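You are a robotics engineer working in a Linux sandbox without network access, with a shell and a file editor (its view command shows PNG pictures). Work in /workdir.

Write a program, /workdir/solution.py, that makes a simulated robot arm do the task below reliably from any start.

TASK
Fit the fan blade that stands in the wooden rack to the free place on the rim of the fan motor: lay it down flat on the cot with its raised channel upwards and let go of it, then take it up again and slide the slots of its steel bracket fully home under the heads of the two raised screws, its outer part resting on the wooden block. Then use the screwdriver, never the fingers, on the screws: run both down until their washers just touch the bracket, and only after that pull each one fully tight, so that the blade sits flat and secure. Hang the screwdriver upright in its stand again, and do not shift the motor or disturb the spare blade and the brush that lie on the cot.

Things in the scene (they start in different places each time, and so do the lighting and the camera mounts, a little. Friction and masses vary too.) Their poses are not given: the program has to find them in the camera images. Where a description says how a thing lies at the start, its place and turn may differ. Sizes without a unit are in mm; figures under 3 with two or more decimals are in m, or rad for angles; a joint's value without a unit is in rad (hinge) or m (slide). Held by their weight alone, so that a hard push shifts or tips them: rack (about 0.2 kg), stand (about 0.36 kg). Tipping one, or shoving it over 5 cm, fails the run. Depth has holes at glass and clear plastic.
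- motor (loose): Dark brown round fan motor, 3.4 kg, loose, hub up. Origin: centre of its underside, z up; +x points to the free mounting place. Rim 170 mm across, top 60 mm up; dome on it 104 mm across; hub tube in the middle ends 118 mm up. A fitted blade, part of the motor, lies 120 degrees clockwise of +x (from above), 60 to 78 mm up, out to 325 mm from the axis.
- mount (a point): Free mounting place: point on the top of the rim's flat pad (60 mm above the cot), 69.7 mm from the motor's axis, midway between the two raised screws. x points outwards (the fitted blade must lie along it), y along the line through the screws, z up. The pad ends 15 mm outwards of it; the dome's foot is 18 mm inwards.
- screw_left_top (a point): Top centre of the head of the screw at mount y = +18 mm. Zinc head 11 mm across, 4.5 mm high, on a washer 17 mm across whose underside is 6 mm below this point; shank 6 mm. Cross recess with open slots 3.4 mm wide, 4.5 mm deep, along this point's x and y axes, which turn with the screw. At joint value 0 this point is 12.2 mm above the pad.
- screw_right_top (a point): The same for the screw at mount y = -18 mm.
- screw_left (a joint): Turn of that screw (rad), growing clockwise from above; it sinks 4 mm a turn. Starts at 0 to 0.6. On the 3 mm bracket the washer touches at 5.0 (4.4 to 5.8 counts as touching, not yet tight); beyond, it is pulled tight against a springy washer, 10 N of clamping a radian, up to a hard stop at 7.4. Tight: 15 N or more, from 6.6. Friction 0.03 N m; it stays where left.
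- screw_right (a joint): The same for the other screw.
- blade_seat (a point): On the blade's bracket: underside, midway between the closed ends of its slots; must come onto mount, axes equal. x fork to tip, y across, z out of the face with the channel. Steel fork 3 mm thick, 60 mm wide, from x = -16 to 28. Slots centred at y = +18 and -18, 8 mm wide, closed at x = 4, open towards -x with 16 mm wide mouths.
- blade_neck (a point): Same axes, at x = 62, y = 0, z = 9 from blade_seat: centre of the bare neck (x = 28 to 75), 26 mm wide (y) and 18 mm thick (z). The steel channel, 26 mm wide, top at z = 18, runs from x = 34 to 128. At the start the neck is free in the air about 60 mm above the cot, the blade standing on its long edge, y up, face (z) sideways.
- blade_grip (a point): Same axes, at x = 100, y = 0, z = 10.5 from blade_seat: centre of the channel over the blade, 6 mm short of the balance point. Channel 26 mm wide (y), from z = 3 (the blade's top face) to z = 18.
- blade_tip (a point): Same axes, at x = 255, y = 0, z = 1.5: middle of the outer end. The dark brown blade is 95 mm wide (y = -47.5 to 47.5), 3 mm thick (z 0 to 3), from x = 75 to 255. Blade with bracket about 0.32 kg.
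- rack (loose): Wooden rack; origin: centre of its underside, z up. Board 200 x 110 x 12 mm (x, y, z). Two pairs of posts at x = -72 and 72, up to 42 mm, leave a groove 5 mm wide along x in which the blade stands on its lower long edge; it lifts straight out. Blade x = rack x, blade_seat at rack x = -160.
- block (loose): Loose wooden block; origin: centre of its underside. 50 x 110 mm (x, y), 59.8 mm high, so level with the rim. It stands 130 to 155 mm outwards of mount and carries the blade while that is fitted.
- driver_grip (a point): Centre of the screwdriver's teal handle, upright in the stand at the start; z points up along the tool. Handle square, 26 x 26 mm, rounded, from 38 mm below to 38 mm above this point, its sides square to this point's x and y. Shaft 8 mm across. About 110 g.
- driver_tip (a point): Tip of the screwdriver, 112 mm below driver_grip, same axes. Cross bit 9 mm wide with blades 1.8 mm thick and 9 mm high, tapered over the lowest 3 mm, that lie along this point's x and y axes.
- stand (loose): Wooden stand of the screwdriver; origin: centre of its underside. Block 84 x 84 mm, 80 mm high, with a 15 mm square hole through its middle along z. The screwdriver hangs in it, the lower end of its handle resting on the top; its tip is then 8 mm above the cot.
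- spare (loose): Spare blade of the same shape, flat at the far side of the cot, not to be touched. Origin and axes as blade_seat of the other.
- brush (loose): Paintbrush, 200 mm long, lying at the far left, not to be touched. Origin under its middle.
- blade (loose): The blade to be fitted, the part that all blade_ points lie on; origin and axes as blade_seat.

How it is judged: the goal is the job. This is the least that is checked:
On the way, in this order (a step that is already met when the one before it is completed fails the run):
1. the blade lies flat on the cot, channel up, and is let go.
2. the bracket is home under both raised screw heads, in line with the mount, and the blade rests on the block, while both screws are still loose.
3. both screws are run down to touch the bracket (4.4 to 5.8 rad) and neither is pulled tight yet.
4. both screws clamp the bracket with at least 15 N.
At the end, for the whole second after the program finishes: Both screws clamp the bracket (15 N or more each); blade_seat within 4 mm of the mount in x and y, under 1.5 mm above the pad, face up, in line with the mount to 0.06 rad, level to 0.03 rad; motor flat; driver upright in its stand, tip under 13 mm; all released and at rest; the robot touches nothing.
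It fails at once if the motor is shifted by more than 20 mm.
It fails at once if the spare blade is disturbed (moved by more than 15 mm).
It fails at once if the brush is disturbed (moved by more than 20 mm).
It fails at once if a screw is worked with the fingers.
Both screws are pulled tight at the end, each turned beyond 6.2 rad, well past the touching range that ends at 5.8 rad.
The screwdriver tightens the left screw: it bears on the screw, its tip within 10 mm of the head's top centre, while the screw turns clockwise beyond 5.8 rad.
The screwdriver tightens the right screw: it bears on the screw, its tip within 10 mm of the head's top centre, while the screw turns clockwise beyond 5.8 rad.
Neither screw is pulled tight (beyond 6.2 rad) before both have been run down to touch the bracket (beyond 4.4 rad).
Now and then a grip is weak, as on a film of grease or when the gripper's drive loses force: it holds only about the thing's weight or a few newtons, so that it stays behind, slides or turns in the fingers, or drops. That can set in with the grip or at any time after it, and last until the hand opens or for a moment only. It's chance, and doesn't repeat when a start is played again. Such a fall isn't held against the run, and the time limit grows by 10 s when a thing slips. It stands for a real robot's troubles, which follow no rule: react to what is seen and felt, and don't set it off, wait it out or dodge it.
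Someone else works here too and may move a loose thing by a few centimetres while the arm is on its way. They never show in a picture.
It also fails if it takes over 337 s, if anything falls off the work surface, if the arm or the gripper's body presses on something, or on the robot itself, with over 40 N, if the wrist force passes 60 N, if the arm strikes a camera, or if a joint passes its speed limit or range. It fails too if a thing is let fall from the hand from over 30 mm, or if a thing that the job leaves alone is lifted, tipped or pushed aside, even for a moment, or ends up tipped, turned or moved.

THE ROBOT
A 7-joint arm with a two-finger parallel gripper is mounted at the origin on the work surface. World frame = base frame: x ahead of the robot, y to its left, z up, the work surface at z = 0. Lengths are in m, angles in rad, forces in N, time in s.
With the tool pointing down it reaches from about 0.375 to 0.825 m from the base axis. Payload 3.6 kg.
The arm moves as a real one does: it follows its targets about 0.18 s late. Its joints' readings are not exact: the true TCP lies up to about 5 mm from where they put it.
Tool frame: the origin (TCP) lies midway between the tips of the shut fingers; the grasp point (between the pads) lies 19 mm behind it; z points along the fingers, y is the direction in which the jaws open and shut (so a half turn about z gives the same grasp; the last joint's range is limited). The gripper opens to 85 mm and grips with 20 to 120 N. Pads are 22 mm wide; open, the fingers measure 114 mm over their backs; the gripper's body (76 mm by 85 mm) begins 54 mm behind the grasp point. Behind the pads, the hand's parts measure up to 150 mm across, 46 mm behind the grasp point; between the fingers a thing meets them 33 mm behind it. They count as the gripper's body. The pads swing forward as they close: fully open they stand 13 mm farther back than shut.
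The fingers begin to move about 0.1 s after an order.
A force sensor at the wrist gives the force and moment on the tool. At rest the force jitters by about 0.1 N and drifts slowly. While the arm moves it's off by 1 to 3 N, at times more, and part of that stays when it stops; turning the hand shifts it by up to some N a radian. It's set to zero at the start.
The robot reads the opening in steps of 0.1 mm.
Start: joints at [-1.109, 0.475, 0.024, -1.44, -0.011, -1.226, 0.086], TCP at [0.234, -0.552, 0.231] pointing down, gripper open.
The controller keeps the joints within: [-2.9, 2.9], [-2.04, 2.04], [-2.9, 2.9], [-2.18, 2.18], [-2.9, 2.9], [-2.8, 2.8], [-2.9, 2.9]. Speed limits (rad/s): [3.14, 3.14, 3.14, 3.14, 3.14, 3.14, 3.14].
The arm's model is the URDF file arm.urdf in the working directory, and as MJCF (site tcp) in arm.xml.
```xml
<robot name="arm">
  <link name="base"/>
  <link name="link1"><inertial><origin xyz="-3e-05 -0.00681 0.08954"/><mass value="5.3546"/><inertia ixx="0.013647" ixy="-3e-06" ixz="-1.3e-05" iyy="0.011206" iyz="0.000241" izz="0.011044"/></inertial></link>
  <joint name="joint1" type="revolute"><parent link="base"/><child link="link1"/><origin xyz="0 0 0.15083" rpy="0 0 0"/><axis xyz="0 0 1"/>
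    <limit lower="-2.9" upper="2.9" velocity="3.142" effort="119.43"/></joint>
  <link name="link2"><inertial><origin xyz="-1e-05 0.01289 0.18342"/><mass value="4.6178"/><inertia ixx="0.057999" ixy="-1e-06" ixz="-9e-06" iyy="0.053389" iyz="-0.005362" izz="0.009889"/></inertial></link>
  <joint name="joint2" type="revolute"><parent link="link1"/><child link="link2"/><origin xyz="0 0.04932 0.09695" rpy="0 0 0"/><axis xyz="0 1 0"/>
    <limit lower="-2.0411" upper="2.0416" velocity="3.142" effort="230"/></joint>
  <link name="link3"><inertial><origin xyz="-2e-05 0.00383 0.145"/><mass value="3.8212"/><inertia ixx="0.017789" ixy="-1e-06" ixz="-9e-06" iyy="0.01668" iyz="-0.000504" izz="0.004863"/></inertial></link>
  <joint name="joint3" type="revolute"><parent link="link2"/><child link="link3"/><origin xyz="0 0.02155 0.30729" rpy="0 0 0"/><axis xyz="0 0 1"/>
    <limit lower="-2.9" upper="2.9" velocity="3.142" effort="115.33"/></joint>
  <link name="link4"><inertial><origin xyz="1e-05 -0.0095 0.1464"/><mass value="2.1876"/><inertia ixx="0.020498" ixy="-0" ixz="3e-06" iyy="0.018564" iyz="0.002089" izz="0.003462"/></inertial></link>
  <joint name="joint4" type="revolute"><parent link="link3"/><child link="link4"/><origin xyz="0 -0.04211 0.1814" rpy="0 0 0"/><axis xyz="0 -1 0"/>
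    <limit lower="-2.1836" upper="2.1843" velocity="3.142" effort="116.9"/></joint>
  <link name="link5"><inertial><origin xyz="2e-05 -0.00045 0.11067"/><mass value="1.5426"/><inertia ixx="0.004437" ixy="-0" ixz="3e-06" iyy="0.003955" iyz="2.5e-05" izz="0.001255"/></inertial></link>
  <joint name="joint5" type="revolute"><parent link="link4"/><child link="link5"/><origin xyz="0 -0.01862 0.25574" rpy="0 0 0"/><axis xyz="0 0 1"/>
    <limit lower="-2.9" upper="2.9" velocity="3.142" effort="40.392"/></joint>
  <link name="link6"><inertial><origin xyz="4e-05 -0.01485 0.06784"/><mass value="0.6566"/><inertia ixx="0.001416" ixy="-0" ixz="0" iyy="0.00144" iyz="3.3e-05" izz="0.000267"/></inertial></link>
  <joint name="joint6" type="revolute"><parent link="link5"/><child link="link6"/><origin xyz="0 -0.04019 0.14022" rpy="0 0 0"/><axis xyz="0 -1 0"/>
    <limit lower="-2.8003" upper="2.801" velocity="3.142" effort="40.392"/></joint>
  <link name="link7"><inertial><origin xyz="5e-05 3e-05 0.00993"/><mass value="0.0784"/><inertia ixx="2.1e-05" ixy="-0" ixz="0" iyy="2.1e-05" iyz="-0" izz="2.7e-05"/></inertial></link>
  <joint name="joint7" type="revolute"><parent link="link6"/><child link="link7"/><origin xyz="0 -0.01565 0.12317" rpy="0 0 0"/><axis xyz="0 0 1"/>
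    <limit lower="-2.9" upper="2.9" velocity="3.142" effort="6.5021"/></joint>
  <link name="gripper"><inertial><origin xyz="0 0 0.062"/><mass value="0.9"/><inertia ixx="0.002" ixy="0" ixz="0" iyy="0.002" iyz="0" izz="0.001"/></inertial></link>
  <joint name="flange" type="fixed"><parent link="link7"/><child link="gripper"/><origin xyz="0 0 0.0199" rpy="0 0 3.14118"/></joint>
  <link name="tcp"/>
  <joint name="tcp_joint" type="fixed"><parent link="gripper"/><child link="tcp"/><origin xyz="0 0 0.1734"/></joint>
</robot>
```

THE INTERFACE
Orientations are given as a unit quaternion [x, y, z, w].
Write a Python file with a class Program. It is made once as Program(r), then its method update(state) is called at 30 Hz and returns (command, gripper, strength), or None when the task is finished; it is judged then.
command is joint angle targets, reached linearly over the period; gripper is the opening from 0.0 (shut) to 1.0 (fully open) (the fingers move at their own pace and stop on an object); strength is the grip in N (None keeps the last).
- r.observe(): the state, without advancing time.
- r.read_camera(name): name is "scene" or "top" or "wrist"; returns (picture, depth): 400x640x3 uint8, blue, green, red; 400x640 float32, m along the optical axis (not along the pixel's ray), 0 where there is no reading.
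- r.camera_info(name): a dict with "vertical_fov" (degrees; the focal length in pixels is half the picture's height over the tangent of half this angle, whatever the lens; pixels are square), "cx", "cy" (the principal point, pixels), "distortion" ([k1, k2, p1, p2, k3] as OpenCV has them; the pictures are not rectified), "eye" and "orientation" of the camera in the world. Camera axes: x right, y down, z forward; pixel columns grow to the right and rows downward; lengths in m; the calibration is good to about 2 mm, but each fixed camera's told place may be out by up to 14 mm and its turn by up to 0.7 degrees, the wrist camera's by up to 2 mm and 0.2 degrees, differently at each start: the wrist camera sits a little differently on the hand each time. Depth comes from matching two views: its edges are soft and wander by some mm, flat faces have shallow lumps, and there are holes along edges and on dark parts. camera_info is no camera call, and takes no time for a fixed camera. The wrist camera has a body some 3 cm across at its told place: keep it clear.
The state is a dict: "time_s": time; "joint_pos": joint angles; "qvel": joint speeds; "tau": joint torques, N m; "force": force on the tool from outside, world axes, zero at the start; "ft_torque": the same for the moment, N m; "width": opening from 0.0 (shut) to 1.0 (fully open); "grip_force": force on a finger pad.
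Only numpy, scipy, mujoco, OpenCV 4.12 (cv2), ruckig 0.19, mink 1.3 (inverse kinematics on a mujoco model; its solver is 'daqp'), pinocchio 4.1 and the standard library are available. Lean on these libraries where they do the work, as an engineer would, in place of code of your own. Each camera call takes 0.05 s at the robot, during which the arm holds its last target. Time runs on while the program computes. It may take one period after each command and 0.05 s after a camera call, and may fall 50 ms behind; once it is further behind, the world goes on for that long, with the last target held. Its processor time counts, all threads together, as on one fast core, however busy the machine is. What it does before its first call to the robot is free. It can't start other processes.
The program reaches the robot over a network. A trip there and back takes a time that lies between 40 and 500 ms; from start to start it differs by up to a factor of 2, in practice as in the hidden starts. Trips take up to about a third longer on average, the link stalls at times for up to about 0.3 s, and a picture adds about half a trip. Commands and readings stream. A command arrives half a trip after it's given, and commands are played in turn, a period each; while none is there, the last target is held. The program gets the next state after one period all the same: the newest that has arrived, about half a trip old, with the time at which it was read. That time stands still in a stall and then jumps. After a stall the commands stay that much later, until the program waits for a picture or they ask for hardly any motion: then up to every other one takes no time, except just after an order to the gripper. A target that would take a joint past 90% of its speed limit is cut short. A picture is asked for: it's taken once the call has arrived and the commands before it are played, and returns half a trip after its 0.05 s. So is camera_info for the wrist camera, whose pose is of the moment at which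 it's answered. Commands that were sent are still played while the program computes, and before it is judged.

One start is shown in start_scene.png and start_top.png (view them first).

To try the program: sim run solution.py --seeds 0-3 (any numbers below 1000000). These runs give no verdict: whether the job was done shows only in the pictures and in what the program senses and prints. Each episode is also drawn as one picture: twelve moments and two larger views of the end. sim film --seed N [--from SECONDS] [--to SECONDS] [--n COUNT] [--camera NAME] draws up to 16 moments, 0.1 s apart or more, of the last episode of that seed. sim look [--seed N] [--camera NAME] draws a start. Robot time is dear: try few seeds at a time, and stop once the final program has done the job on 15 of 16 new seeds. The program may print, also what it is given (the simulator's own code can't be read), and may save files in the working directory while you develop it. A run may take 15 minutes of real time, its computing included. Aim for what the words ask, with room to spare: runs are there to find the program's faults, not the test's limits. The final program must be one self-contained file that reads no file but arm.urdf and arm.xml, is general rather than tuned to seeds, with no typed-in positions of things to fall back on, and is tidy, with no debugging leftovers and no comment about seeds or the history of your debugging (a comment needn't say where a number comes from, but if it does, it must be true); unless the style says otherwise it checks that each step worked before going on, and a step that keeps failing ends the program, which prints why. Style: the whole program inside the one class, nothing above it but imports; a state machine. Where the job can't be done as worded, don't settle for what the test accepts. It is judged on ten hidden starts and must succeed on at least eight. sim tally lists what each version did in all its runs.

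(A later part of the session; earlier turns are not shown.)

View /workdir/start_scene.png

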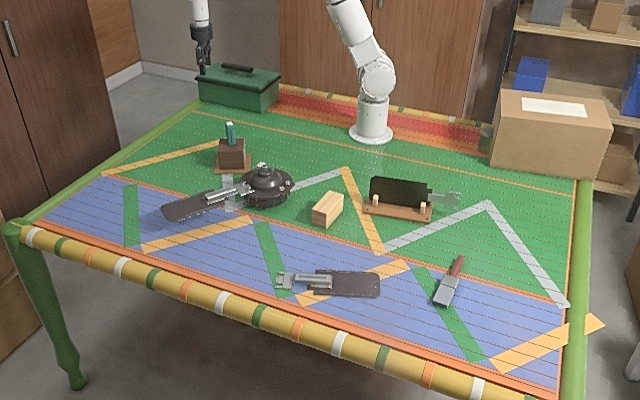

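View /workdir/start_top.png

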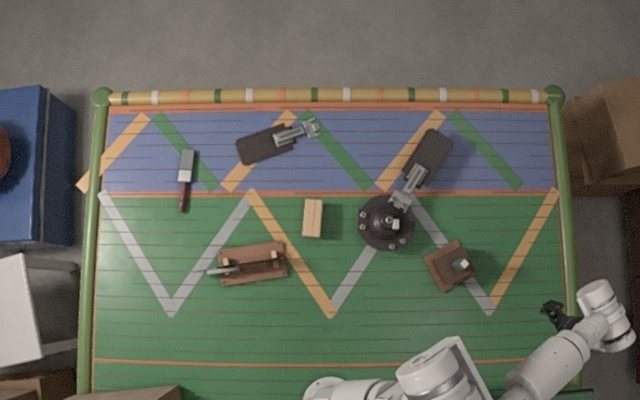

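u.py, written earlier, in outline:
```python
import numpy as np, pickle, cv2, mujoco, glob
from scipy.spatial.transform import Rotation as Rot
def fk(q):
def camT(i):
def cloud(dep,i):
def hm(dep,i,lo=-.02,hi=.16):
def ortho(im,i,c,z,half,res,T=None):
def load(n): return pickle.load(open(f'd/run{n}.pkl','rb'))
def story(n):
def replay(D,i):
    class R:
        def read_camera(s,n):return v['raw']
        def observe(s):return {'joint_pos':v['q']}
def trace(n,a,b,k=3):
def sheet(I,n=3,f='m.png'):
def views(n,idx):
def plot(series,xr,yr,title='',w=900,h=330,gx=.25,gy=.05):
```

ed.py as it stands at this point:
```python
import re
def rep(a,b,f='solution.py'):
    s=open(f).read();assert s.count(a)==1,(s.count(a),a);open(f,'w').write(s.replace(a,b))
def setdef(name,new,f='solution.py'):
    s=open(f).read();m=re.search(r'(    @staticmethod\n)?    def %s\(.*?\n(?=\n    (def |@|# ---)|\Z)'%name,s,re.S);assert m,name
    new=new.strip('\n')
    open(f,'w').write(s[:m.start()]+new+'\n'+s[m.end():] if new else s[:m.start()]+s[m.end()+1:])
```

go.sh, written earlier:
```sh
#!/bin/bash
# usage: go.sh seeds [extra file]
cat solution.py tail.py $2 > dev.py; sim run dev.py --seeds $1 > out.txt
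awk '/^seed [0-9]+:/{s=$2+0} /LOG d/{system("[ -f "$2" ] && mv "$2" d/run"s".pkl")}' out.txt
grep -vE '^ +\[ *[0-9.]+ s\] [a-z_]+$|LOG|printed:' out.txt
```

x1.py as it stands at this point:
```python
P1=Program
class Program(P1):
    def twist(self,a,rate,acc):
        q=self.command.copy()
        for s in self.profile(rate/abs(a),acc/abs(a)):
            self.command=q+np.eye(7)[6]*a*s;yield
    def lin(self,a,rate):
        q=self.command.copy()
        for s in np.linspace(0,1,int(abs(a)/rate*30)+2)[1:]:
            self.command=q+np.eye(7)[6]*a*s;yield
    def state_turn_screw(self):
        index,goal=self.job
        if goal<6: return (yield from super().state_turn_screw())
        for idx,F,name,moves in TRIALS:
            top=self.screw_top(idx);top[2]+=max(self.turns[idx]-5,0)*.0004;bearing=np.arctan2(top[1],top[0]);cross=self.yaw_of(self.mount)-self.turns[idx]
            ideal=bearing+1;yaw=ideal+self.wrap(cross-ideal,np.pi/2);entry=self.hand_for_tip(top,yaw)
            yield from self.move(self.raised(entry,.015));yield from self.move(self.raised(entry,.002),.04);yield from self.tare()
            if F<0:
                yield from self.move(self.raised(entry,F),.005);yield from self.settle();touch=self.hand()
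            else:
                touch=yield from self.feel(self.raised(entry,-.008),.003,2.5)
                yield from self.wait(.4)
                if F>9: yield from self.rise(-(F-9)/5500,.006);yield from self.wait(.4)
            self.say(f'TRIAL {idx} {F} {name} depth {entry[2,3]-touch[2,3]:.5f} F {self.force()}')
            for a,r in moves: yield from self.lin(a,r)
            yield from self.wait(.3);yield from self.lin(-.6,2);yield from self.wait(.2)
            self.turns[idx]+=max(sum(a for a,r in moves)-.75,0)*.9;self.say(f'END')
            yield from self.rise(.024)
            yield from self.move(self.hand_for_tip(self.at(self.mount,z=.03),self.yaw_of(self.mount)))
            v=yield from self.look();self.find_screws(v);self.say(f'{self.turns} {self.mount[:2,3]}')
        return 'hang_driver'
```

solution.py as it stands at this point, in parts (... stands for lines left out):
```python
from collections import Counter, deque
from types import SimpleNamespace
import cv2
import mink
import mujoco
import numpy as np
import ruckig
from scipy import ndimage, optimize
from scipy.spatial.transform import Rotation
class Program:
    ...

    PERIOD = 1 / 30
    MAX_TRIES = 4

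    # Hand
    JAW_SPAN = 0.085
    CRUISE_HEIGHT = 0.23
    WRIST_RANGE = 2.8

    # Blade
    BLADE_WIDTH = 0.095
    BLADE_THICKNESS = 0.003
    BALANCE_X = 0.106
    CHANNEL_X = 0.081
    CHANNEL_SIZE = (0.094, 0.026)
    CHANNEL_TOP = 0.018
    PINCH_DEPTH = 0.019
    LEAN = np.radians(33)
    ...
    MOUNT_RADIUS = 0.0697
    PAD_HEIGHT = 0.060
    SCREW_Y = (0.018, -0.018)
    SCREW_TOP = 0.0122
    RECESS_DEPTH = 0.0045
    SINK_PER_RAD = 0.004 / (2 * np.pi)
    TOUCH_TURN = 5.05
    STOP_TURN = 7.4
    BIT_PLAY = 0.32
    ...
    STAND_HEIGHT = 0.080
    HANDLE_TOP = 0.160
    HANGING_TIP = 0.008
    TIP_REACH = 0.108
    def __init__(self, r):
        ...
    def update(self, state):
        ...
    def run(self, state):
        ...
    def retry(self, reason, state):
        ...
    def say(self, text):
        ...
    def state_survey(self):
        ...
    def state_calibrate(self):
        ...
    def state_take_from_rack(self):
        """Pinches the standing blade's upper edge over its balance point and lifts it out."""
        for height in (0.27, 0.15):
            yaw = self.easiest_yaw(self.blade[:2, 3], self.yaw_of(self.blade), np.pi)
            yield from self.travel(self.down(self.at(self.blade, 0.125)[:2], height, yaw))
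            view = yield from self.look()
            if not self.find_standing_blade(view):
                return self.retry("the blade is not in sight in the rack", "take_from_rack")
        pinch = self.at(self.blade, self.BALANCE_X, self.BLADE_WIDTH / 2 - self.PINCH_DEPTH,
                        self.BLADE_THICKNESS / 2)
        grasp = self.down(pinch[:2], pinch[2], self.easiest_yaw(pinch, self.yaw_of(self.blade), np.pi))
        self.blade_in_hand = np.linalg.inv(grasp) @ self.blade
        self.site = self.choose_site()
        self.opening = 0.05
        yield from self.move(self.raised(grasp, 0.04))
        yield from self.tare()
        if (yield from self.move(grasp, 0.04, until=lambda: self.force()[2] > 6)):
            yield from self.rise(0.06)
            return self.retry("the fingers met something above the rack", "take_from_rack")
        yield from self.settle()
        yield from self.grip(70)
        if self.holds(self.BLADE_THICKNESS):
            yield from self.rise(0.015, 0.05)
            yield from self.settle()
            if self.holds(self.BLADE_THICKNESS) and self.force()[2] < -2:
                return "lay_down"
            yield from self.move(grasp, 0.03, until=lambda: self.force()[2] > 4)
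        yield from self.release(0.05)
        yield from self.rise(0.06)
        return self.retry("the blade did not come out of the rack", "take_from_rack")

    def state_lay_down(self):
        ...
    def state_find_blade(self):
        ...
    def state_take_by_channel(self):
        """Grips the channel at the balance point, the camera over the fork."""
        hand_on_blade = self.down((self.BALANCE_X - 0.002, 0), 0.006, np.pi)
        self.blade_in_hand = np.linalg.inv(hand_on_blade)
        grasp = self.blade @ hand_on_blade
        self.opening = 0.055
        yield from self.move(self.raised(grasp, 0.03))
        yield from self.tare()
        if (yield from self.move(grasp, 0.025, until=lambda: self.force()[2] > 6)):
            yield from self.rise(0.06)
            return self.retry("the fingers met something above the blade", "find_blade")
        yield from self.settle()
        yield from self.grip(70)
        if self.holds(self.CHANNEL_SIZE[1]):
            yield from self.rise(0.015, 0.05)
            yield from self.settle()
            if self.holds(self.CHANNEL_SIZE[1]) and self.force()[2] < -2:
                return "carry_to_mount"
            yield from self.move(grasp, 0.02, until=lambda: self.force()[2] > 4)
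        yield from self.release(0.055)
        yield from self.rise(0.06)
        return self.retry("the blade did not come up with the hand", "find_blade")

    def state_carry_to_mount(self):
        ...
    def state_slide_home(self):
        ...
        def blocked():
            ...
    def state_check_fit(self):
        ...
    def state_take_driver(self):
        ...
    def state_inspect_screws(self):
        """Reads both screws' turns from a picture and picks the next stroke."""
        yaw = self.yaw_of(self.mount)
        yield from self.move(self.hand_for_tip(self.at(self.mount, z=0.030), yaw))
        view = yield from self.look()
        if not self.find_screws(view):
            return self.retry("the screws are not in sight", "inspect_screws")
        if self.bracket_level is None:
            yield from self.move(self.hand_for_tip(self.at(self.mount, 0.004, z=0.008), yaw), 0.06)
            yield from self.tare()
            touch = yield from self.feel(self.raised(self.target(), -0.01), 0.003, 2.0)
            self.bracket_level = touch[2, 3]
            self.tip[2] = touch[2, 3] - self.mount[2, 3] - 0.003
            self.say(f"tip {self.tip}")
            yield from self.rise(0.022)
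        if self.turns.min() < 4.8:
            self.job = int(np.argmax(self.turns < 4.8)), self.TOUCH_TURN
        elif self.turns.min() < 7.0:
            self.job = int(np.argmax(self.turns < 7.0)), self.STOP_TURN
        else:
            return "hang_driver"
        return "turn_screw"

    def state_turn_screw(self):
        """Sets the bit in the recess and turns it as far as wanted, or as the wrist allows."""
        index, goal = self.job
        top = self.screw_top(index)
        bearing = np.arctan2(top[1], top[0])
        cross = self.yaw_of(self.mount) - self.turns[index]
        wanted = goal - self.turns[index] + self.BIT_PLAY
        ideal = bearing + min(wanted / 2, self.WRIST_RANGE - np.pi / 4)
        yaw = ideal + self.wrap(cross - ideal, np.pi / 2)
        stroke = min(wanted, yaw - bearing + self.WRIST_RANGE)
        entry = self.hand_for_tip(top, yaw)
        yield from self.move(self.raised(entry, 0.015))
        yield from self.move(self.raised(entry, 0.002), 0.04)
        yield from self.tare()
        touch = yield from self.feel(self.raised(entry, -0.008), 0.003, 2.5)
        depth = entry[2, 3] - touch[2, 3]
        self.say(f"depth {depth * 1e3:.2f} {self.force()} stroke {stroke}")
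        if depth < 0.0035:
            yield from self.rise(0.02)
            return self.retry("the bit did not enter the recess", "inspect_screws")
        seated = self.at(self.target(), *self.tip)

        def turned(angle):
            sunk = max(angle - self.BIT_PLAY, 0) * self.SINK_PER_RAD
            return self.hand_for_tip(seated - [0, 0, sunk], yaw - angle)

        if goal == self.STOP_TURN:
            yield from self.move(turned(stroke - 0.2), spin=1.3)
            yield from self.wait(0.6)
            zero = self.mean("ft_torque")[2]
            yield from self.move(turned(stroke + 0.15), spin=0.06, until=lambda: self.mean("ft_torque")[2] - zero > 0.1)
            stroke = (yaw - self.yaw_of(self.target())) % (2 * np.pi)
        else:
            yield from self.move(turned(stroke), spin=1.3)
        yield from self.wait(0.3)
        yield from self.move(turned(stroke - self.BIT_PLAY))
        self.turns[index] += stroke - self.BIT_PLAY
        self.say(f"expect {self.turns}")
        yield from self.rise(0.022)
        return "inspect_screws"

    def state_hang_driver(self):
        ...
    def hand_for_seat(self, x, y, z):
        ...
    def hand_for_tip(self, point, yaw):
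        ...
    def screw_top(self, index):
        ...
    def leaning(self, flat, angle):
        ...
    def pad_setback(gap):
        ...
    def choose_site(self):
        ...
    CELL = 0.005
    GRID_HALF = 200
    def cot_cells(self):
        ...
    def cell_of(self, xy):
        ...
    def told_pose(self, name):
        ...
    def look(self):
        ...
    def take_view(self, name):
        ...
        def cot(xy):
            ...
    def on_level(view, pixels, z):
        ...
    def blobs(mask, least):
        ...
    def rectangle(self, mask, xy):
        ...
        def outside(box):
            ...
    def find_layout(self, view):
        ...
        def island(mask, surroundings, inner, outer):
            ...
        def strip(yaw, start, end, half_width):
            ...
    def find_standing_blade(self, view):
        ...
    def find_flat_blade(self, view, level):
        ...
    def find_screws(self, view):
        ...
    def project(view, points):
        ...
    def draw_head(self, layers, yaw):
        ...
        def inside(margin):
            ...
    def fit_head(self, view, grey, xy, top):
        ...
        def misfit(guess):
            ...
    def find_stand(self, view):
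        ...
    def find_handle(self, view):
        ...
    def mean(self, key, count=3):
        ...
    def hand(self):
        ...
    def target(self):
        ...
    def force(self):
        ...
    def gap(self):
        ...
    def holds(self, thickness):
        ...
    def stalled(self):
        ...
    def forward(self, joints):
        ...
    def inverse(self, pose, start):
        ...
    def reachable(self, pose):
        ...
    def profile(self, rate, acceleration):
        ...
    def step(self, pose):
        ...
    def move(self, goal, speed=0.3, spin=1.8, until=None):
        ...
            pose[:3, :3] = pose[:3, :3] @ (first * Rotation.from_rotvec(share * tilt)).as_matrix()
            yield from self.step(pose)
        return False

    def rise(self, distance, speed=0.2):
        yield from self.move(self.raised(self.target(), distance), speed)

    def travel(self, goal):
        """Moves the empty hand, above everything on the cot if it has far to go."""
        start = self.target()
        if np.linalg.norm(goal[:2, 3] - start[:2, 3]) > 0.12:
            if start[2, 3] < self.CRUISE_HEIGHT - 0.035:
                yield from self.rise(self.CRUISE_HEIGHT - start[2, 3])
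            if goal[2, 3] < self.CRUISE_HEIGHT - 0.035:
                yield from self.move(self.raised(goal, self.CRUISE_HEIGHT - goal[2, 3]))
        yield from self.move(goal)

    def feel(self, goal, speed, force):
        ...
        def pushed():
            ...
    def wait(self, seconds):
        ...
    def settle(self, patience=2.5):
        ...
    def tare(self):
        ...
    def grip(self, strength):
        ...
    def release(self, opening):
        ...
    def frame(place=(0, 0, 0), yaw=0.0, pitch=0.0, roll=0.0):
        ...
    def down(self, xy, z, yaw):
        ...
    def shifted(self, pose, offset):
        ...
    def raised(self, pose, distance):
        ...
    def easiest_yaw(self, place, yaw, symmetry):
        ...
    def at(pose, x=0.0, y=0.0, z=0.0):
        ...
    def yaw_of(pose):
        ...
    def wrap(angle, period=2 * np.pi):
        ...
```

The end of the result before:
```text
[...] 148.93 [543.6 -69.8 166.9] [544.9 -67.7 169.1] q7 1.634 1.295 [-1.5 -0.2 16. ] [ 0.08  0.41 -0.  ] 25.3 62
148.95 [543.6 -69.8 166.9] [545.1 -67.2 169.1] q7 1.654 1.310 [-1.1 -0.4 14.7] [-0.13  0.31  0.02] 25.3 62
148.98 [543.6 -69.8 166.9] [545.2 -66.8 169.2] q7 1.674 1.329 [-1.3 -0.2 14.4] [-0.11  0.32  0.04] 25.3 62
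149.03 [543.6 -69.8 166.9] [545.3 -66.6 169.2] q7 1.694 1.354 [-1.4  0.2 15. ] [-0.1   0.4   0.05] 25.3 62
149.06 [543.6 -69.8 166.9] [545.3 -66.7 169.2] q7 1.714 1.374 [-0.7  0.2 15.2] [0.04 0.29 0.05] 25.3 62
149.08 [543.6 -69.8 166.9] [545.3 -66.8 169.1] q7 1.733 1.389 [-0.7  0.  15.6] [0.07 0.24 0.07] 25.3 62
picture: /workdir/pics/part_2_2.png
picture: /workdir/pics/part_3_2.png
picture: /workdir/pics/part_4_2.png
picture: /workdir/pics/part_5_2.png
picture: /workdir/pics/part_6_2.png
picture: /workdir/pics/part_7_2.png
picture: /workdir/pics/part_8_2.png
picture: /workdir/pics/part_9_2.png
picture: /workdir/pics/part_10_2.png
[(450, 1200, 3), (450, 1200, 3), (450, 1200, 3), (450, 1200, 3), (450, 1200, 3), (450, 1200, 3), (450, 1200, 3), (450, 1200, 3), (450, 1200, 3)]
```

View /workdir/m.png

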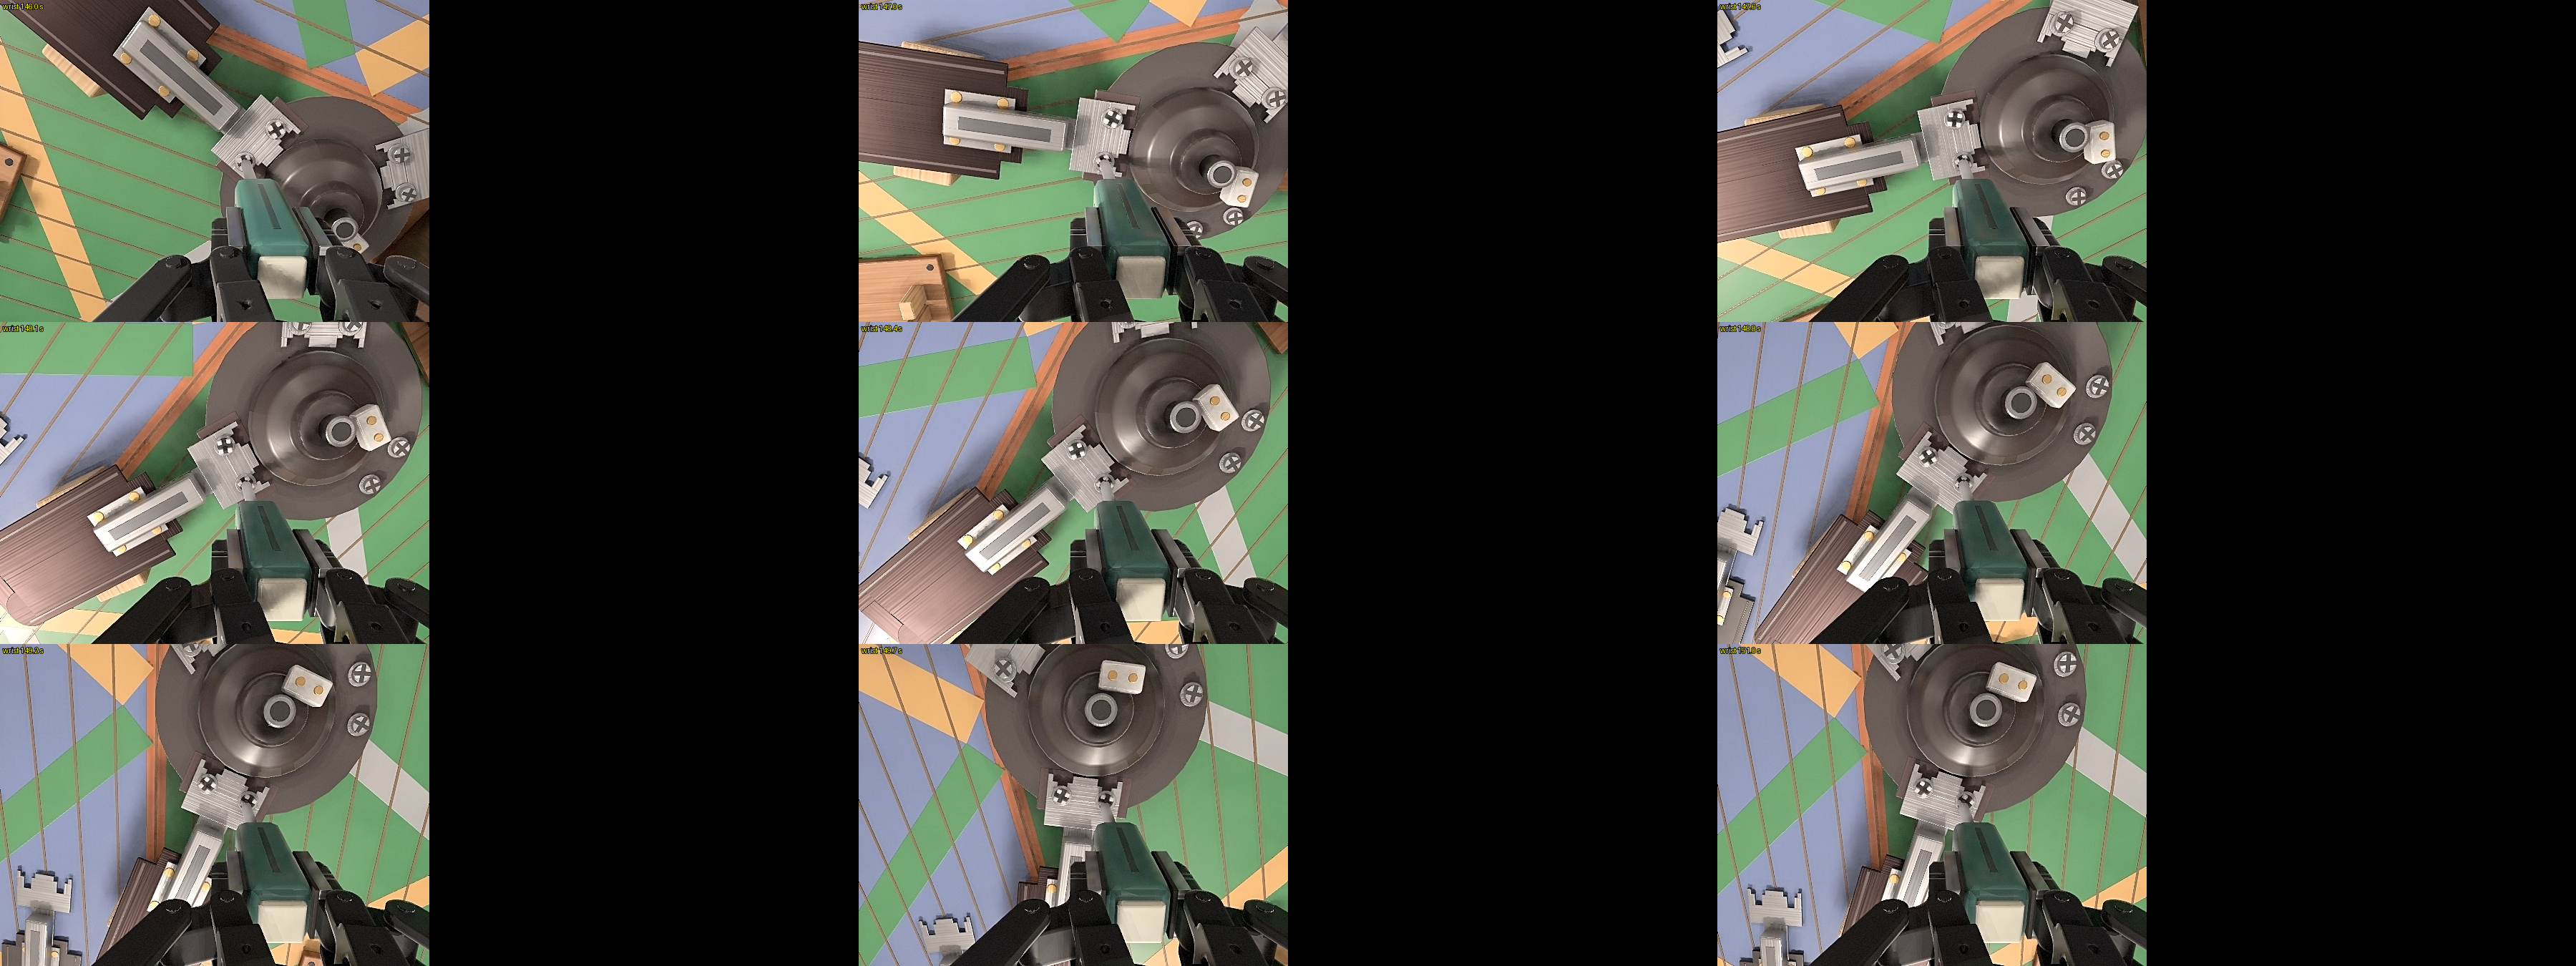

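```bash
cd /workdir; python3 -c "
from u import *
import os
F=sorted(glob.glob('pics/part_*_2.png'),key=os.path.getmtime);sheet([cv2.resize(cv2.imread(f)[202:252,320:370],(400,400),interpolation=2) for f in F])"
```

View /workdir/m.png

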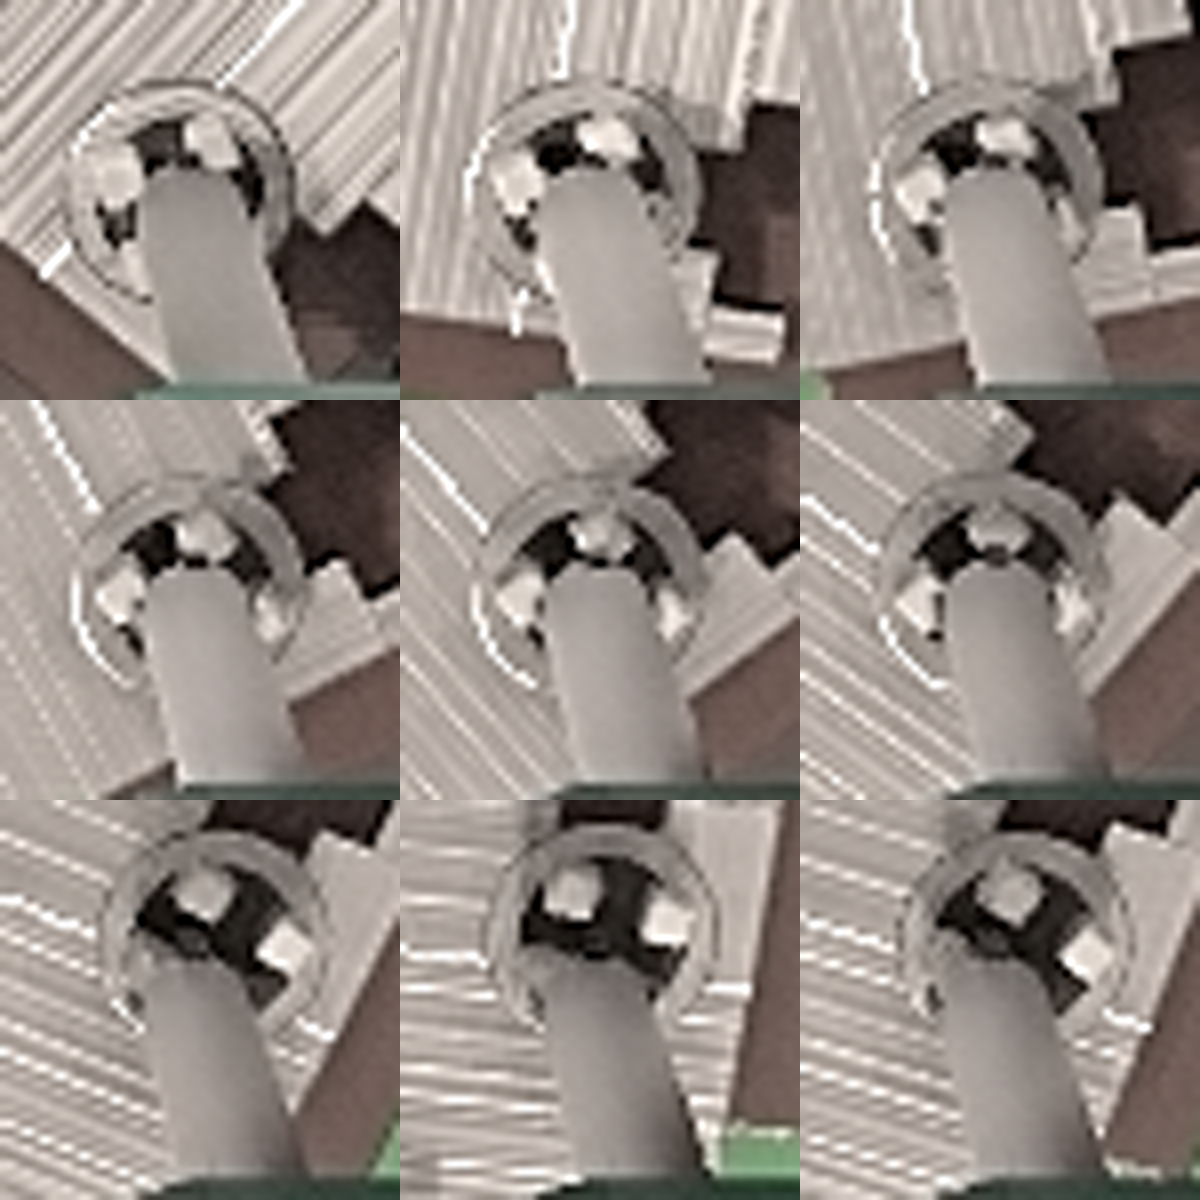

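```bash
cd /workdir; python3 - <<'E'
from ed import *
rep('''    def travel(self''','''    def lift_off(self, distance):
        """Rises straight out of a contact: each joint is led by the lag that its friction causes."""
        start = self.target()
        lead = self.FRICTION_LAG * np.sign(self.inverse(self.raised(start, 0.002), self.command) - self.command)
        for share in self.profile(0.04 / distance, 0.15 / distance):
            self.command = self.inverse(self.raised(start, share * distance), self.command) + lead * (1 - share)
            yield

    def travel(self''')
rep("    WRIST_RANGE = 2.8\n","    WRIST_RANGE = 2.8\n    FRICTION_LAG = np.array([0, 0.0065, 0, 0.004, 0, 0.001, 0])\n")
s=open('solution.py').read().replace("self.rise(0.022)","self.lift_off(0.022)").replace("self.rise(0.015, 0.05)","self.lift_off(0.015)");open('solution.py','w').write(s)
rep("self.rise(.024)","self.lift_off(.024)","x1.py")
rep("max(sum(a for a,r in moves)-.75,0)*.9;","6.5-self.turns[idx];","x1.py")
rep("yield from self.wait(.3);yield from self.lin(-.6,2);yield from self.wait(.2)","yield from self.wait(.5)","x1.py")
E
cp x1.py x2.py; cat >> x2.py <<'E'
def imp(p):return [(-.15,2),(p+.15,2.7),(-p+.05,2.7)]
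TRIALS=[(0,14,'fast',[(2.15,2.5),(.001,.005),(-.7,2.5)]),(1,14,'fast',[(2.38,2.7),(-.9,2.7)]),
(0,14,'imp.9',imp(.9)),(0,14,'imp1',imp(1.)),(0,14,'imp1',imp(1.)),(0,14,'imp1.1',imp(1.1)),(0,14,'imp1.1x4',imp(1.1)*4),
(1,14,'imp1x4',imp(.97)*4),(1,20,'mode2',[(1.8,.6),(-.9,1.5)]),(1,20,'mode2',[(1.8,.6),(-.9,1.5)]),(1,30,'through',[(3.2,2.7)]),(0,30,'through',[(3.2,2.7)])]
E
./go.sh 0 x2.py; python3 -c "
from u import *
sheet(strokes(0),2)"
```

View /workdir/m.png

```text
seed 0: ran (295.03 s, 4.66 s of it while the program computed)
  peaks (forces smoothed over 0.04 s; joint_speed as a share of its limit): {'wrist_N': 59.18, 'joint_speed': 0.96}
    [ 45.0 s] the blade did not come up with the hand
    [ 78.0 s] seat [ 0.0606 -1.1154 -0.1062] 0.001
    [ 99.3 s] tip [0.     0.     0.1077]
    [105.5 s] depth 4.52 [-0.2352 -0.0176  2.9451] stroke 4.954992940735725
    [110.8 s] expect [5.05   0.3892]
    [121.2 s] depth 4.66 [-0.0149 -0.2298  3.0223] stroke 4.980176675752939
    [126.5 s] expect [5.0314 5.05  ]
    [137.2 s] TRIAL 0 14 fast depth 0.00451 F [-2.2968  0.3657 13.7891]
    [139.1 s] END
    [142.4 s] [6.3936 5.0339] [ 0.5738 -0.0765]
    [148.8 s] TRIAL 1 14 fast depth 0.00460 F [-0.5423  0.3971 11.0656]
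    [150.6 s] END
    [153.9 s] [6.3913 6.4916] [ 0.5737 -0.0765]
    [160.3 s] TRIAL 0 14 imp.9 depth 0.00455 F [-1.8446  1.0052 13.3167]
    [161.6 s] END
    [164.4 s] [6.4583 6.4975] [ 0.5737 -0.0766]
    [170.8 s] TRIAL 0 14 imp1 depth 0.00461 F [-0.0268  0.2209 11.8403]
    [172.2 s] END
    [175.0 s] [6.5202 6.4931] [ 0.5738 -0.0765]
    [181.3 s] TRIAL 0 14 imp1 depth 0.00450 F [-2.5713  0.4213 13.7096]
    [182.8 s] END
    [185.6 s] [6.5891 6.4973] [ 0.5738 -0.0764]
    [192.2 s] TRIAL 0 14 imp1.1 depth 0.00455 F [-2.4514  0.4286 13.653 ]
    [193.7 s] END
    [197.3 s] [6.7509 6.493 ] [ 0.5738 -0.0764]
    [203.8 s] TRIAL 0 14 imp1.1x4 depth 0.00455 F [-2.2405  0.3939 13.4487]
    [208.2 s] END
    [211.0 s] [6.67   6.4956] [ 0.5739 -0.0765]
    [217.3 s] TRIAL 1 14 imp1x4 depth 0.00466 F [-0.4688  0.3296 11.9278]
    [221.4 s] END
    [224.0 s] [6.6739 6.6426] [ 0.5738 -0.0764]
    [230.7 s] TRIAL 1 20 mode2 depth 0.00466 F [-2.3678  0.5195 18.3816]
    [234.9 s] END
    [237.9 s] [6.6701 6.4705] [ 0.5734 -0.0763]
    [244.7 s] TRIAL 1 20 mode2 depth 0.00468 F [-2.2894  0.2289 19.1857]
    [248.8 s] END
    [251.8 s] [6.6677 6.2393] [ 0.5732 -0.0763]
    [259.1 s] TRIAL 1 30 through depth 0.00466 F [-3.9441  1.4594 27.3354]
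    [260.8 s] END
    [264.8 s] [6.6736 7.0308] [ 0.5709 -0.076 ]
    [271.7 s] TRIAL 0 30 through depth 0.00452 F [-5.0331  1.6098 29.4554]
    [273.4 s] END
    [277.8 s] [6.8355 7.0286] [ 0.5724 -0.0766]
    [293.0 s] done: blade fitted, both screws tight, screwdriver in its stand
seed 0 drawn, picture: /workdir/pics/film_14_0.png
1 run
```

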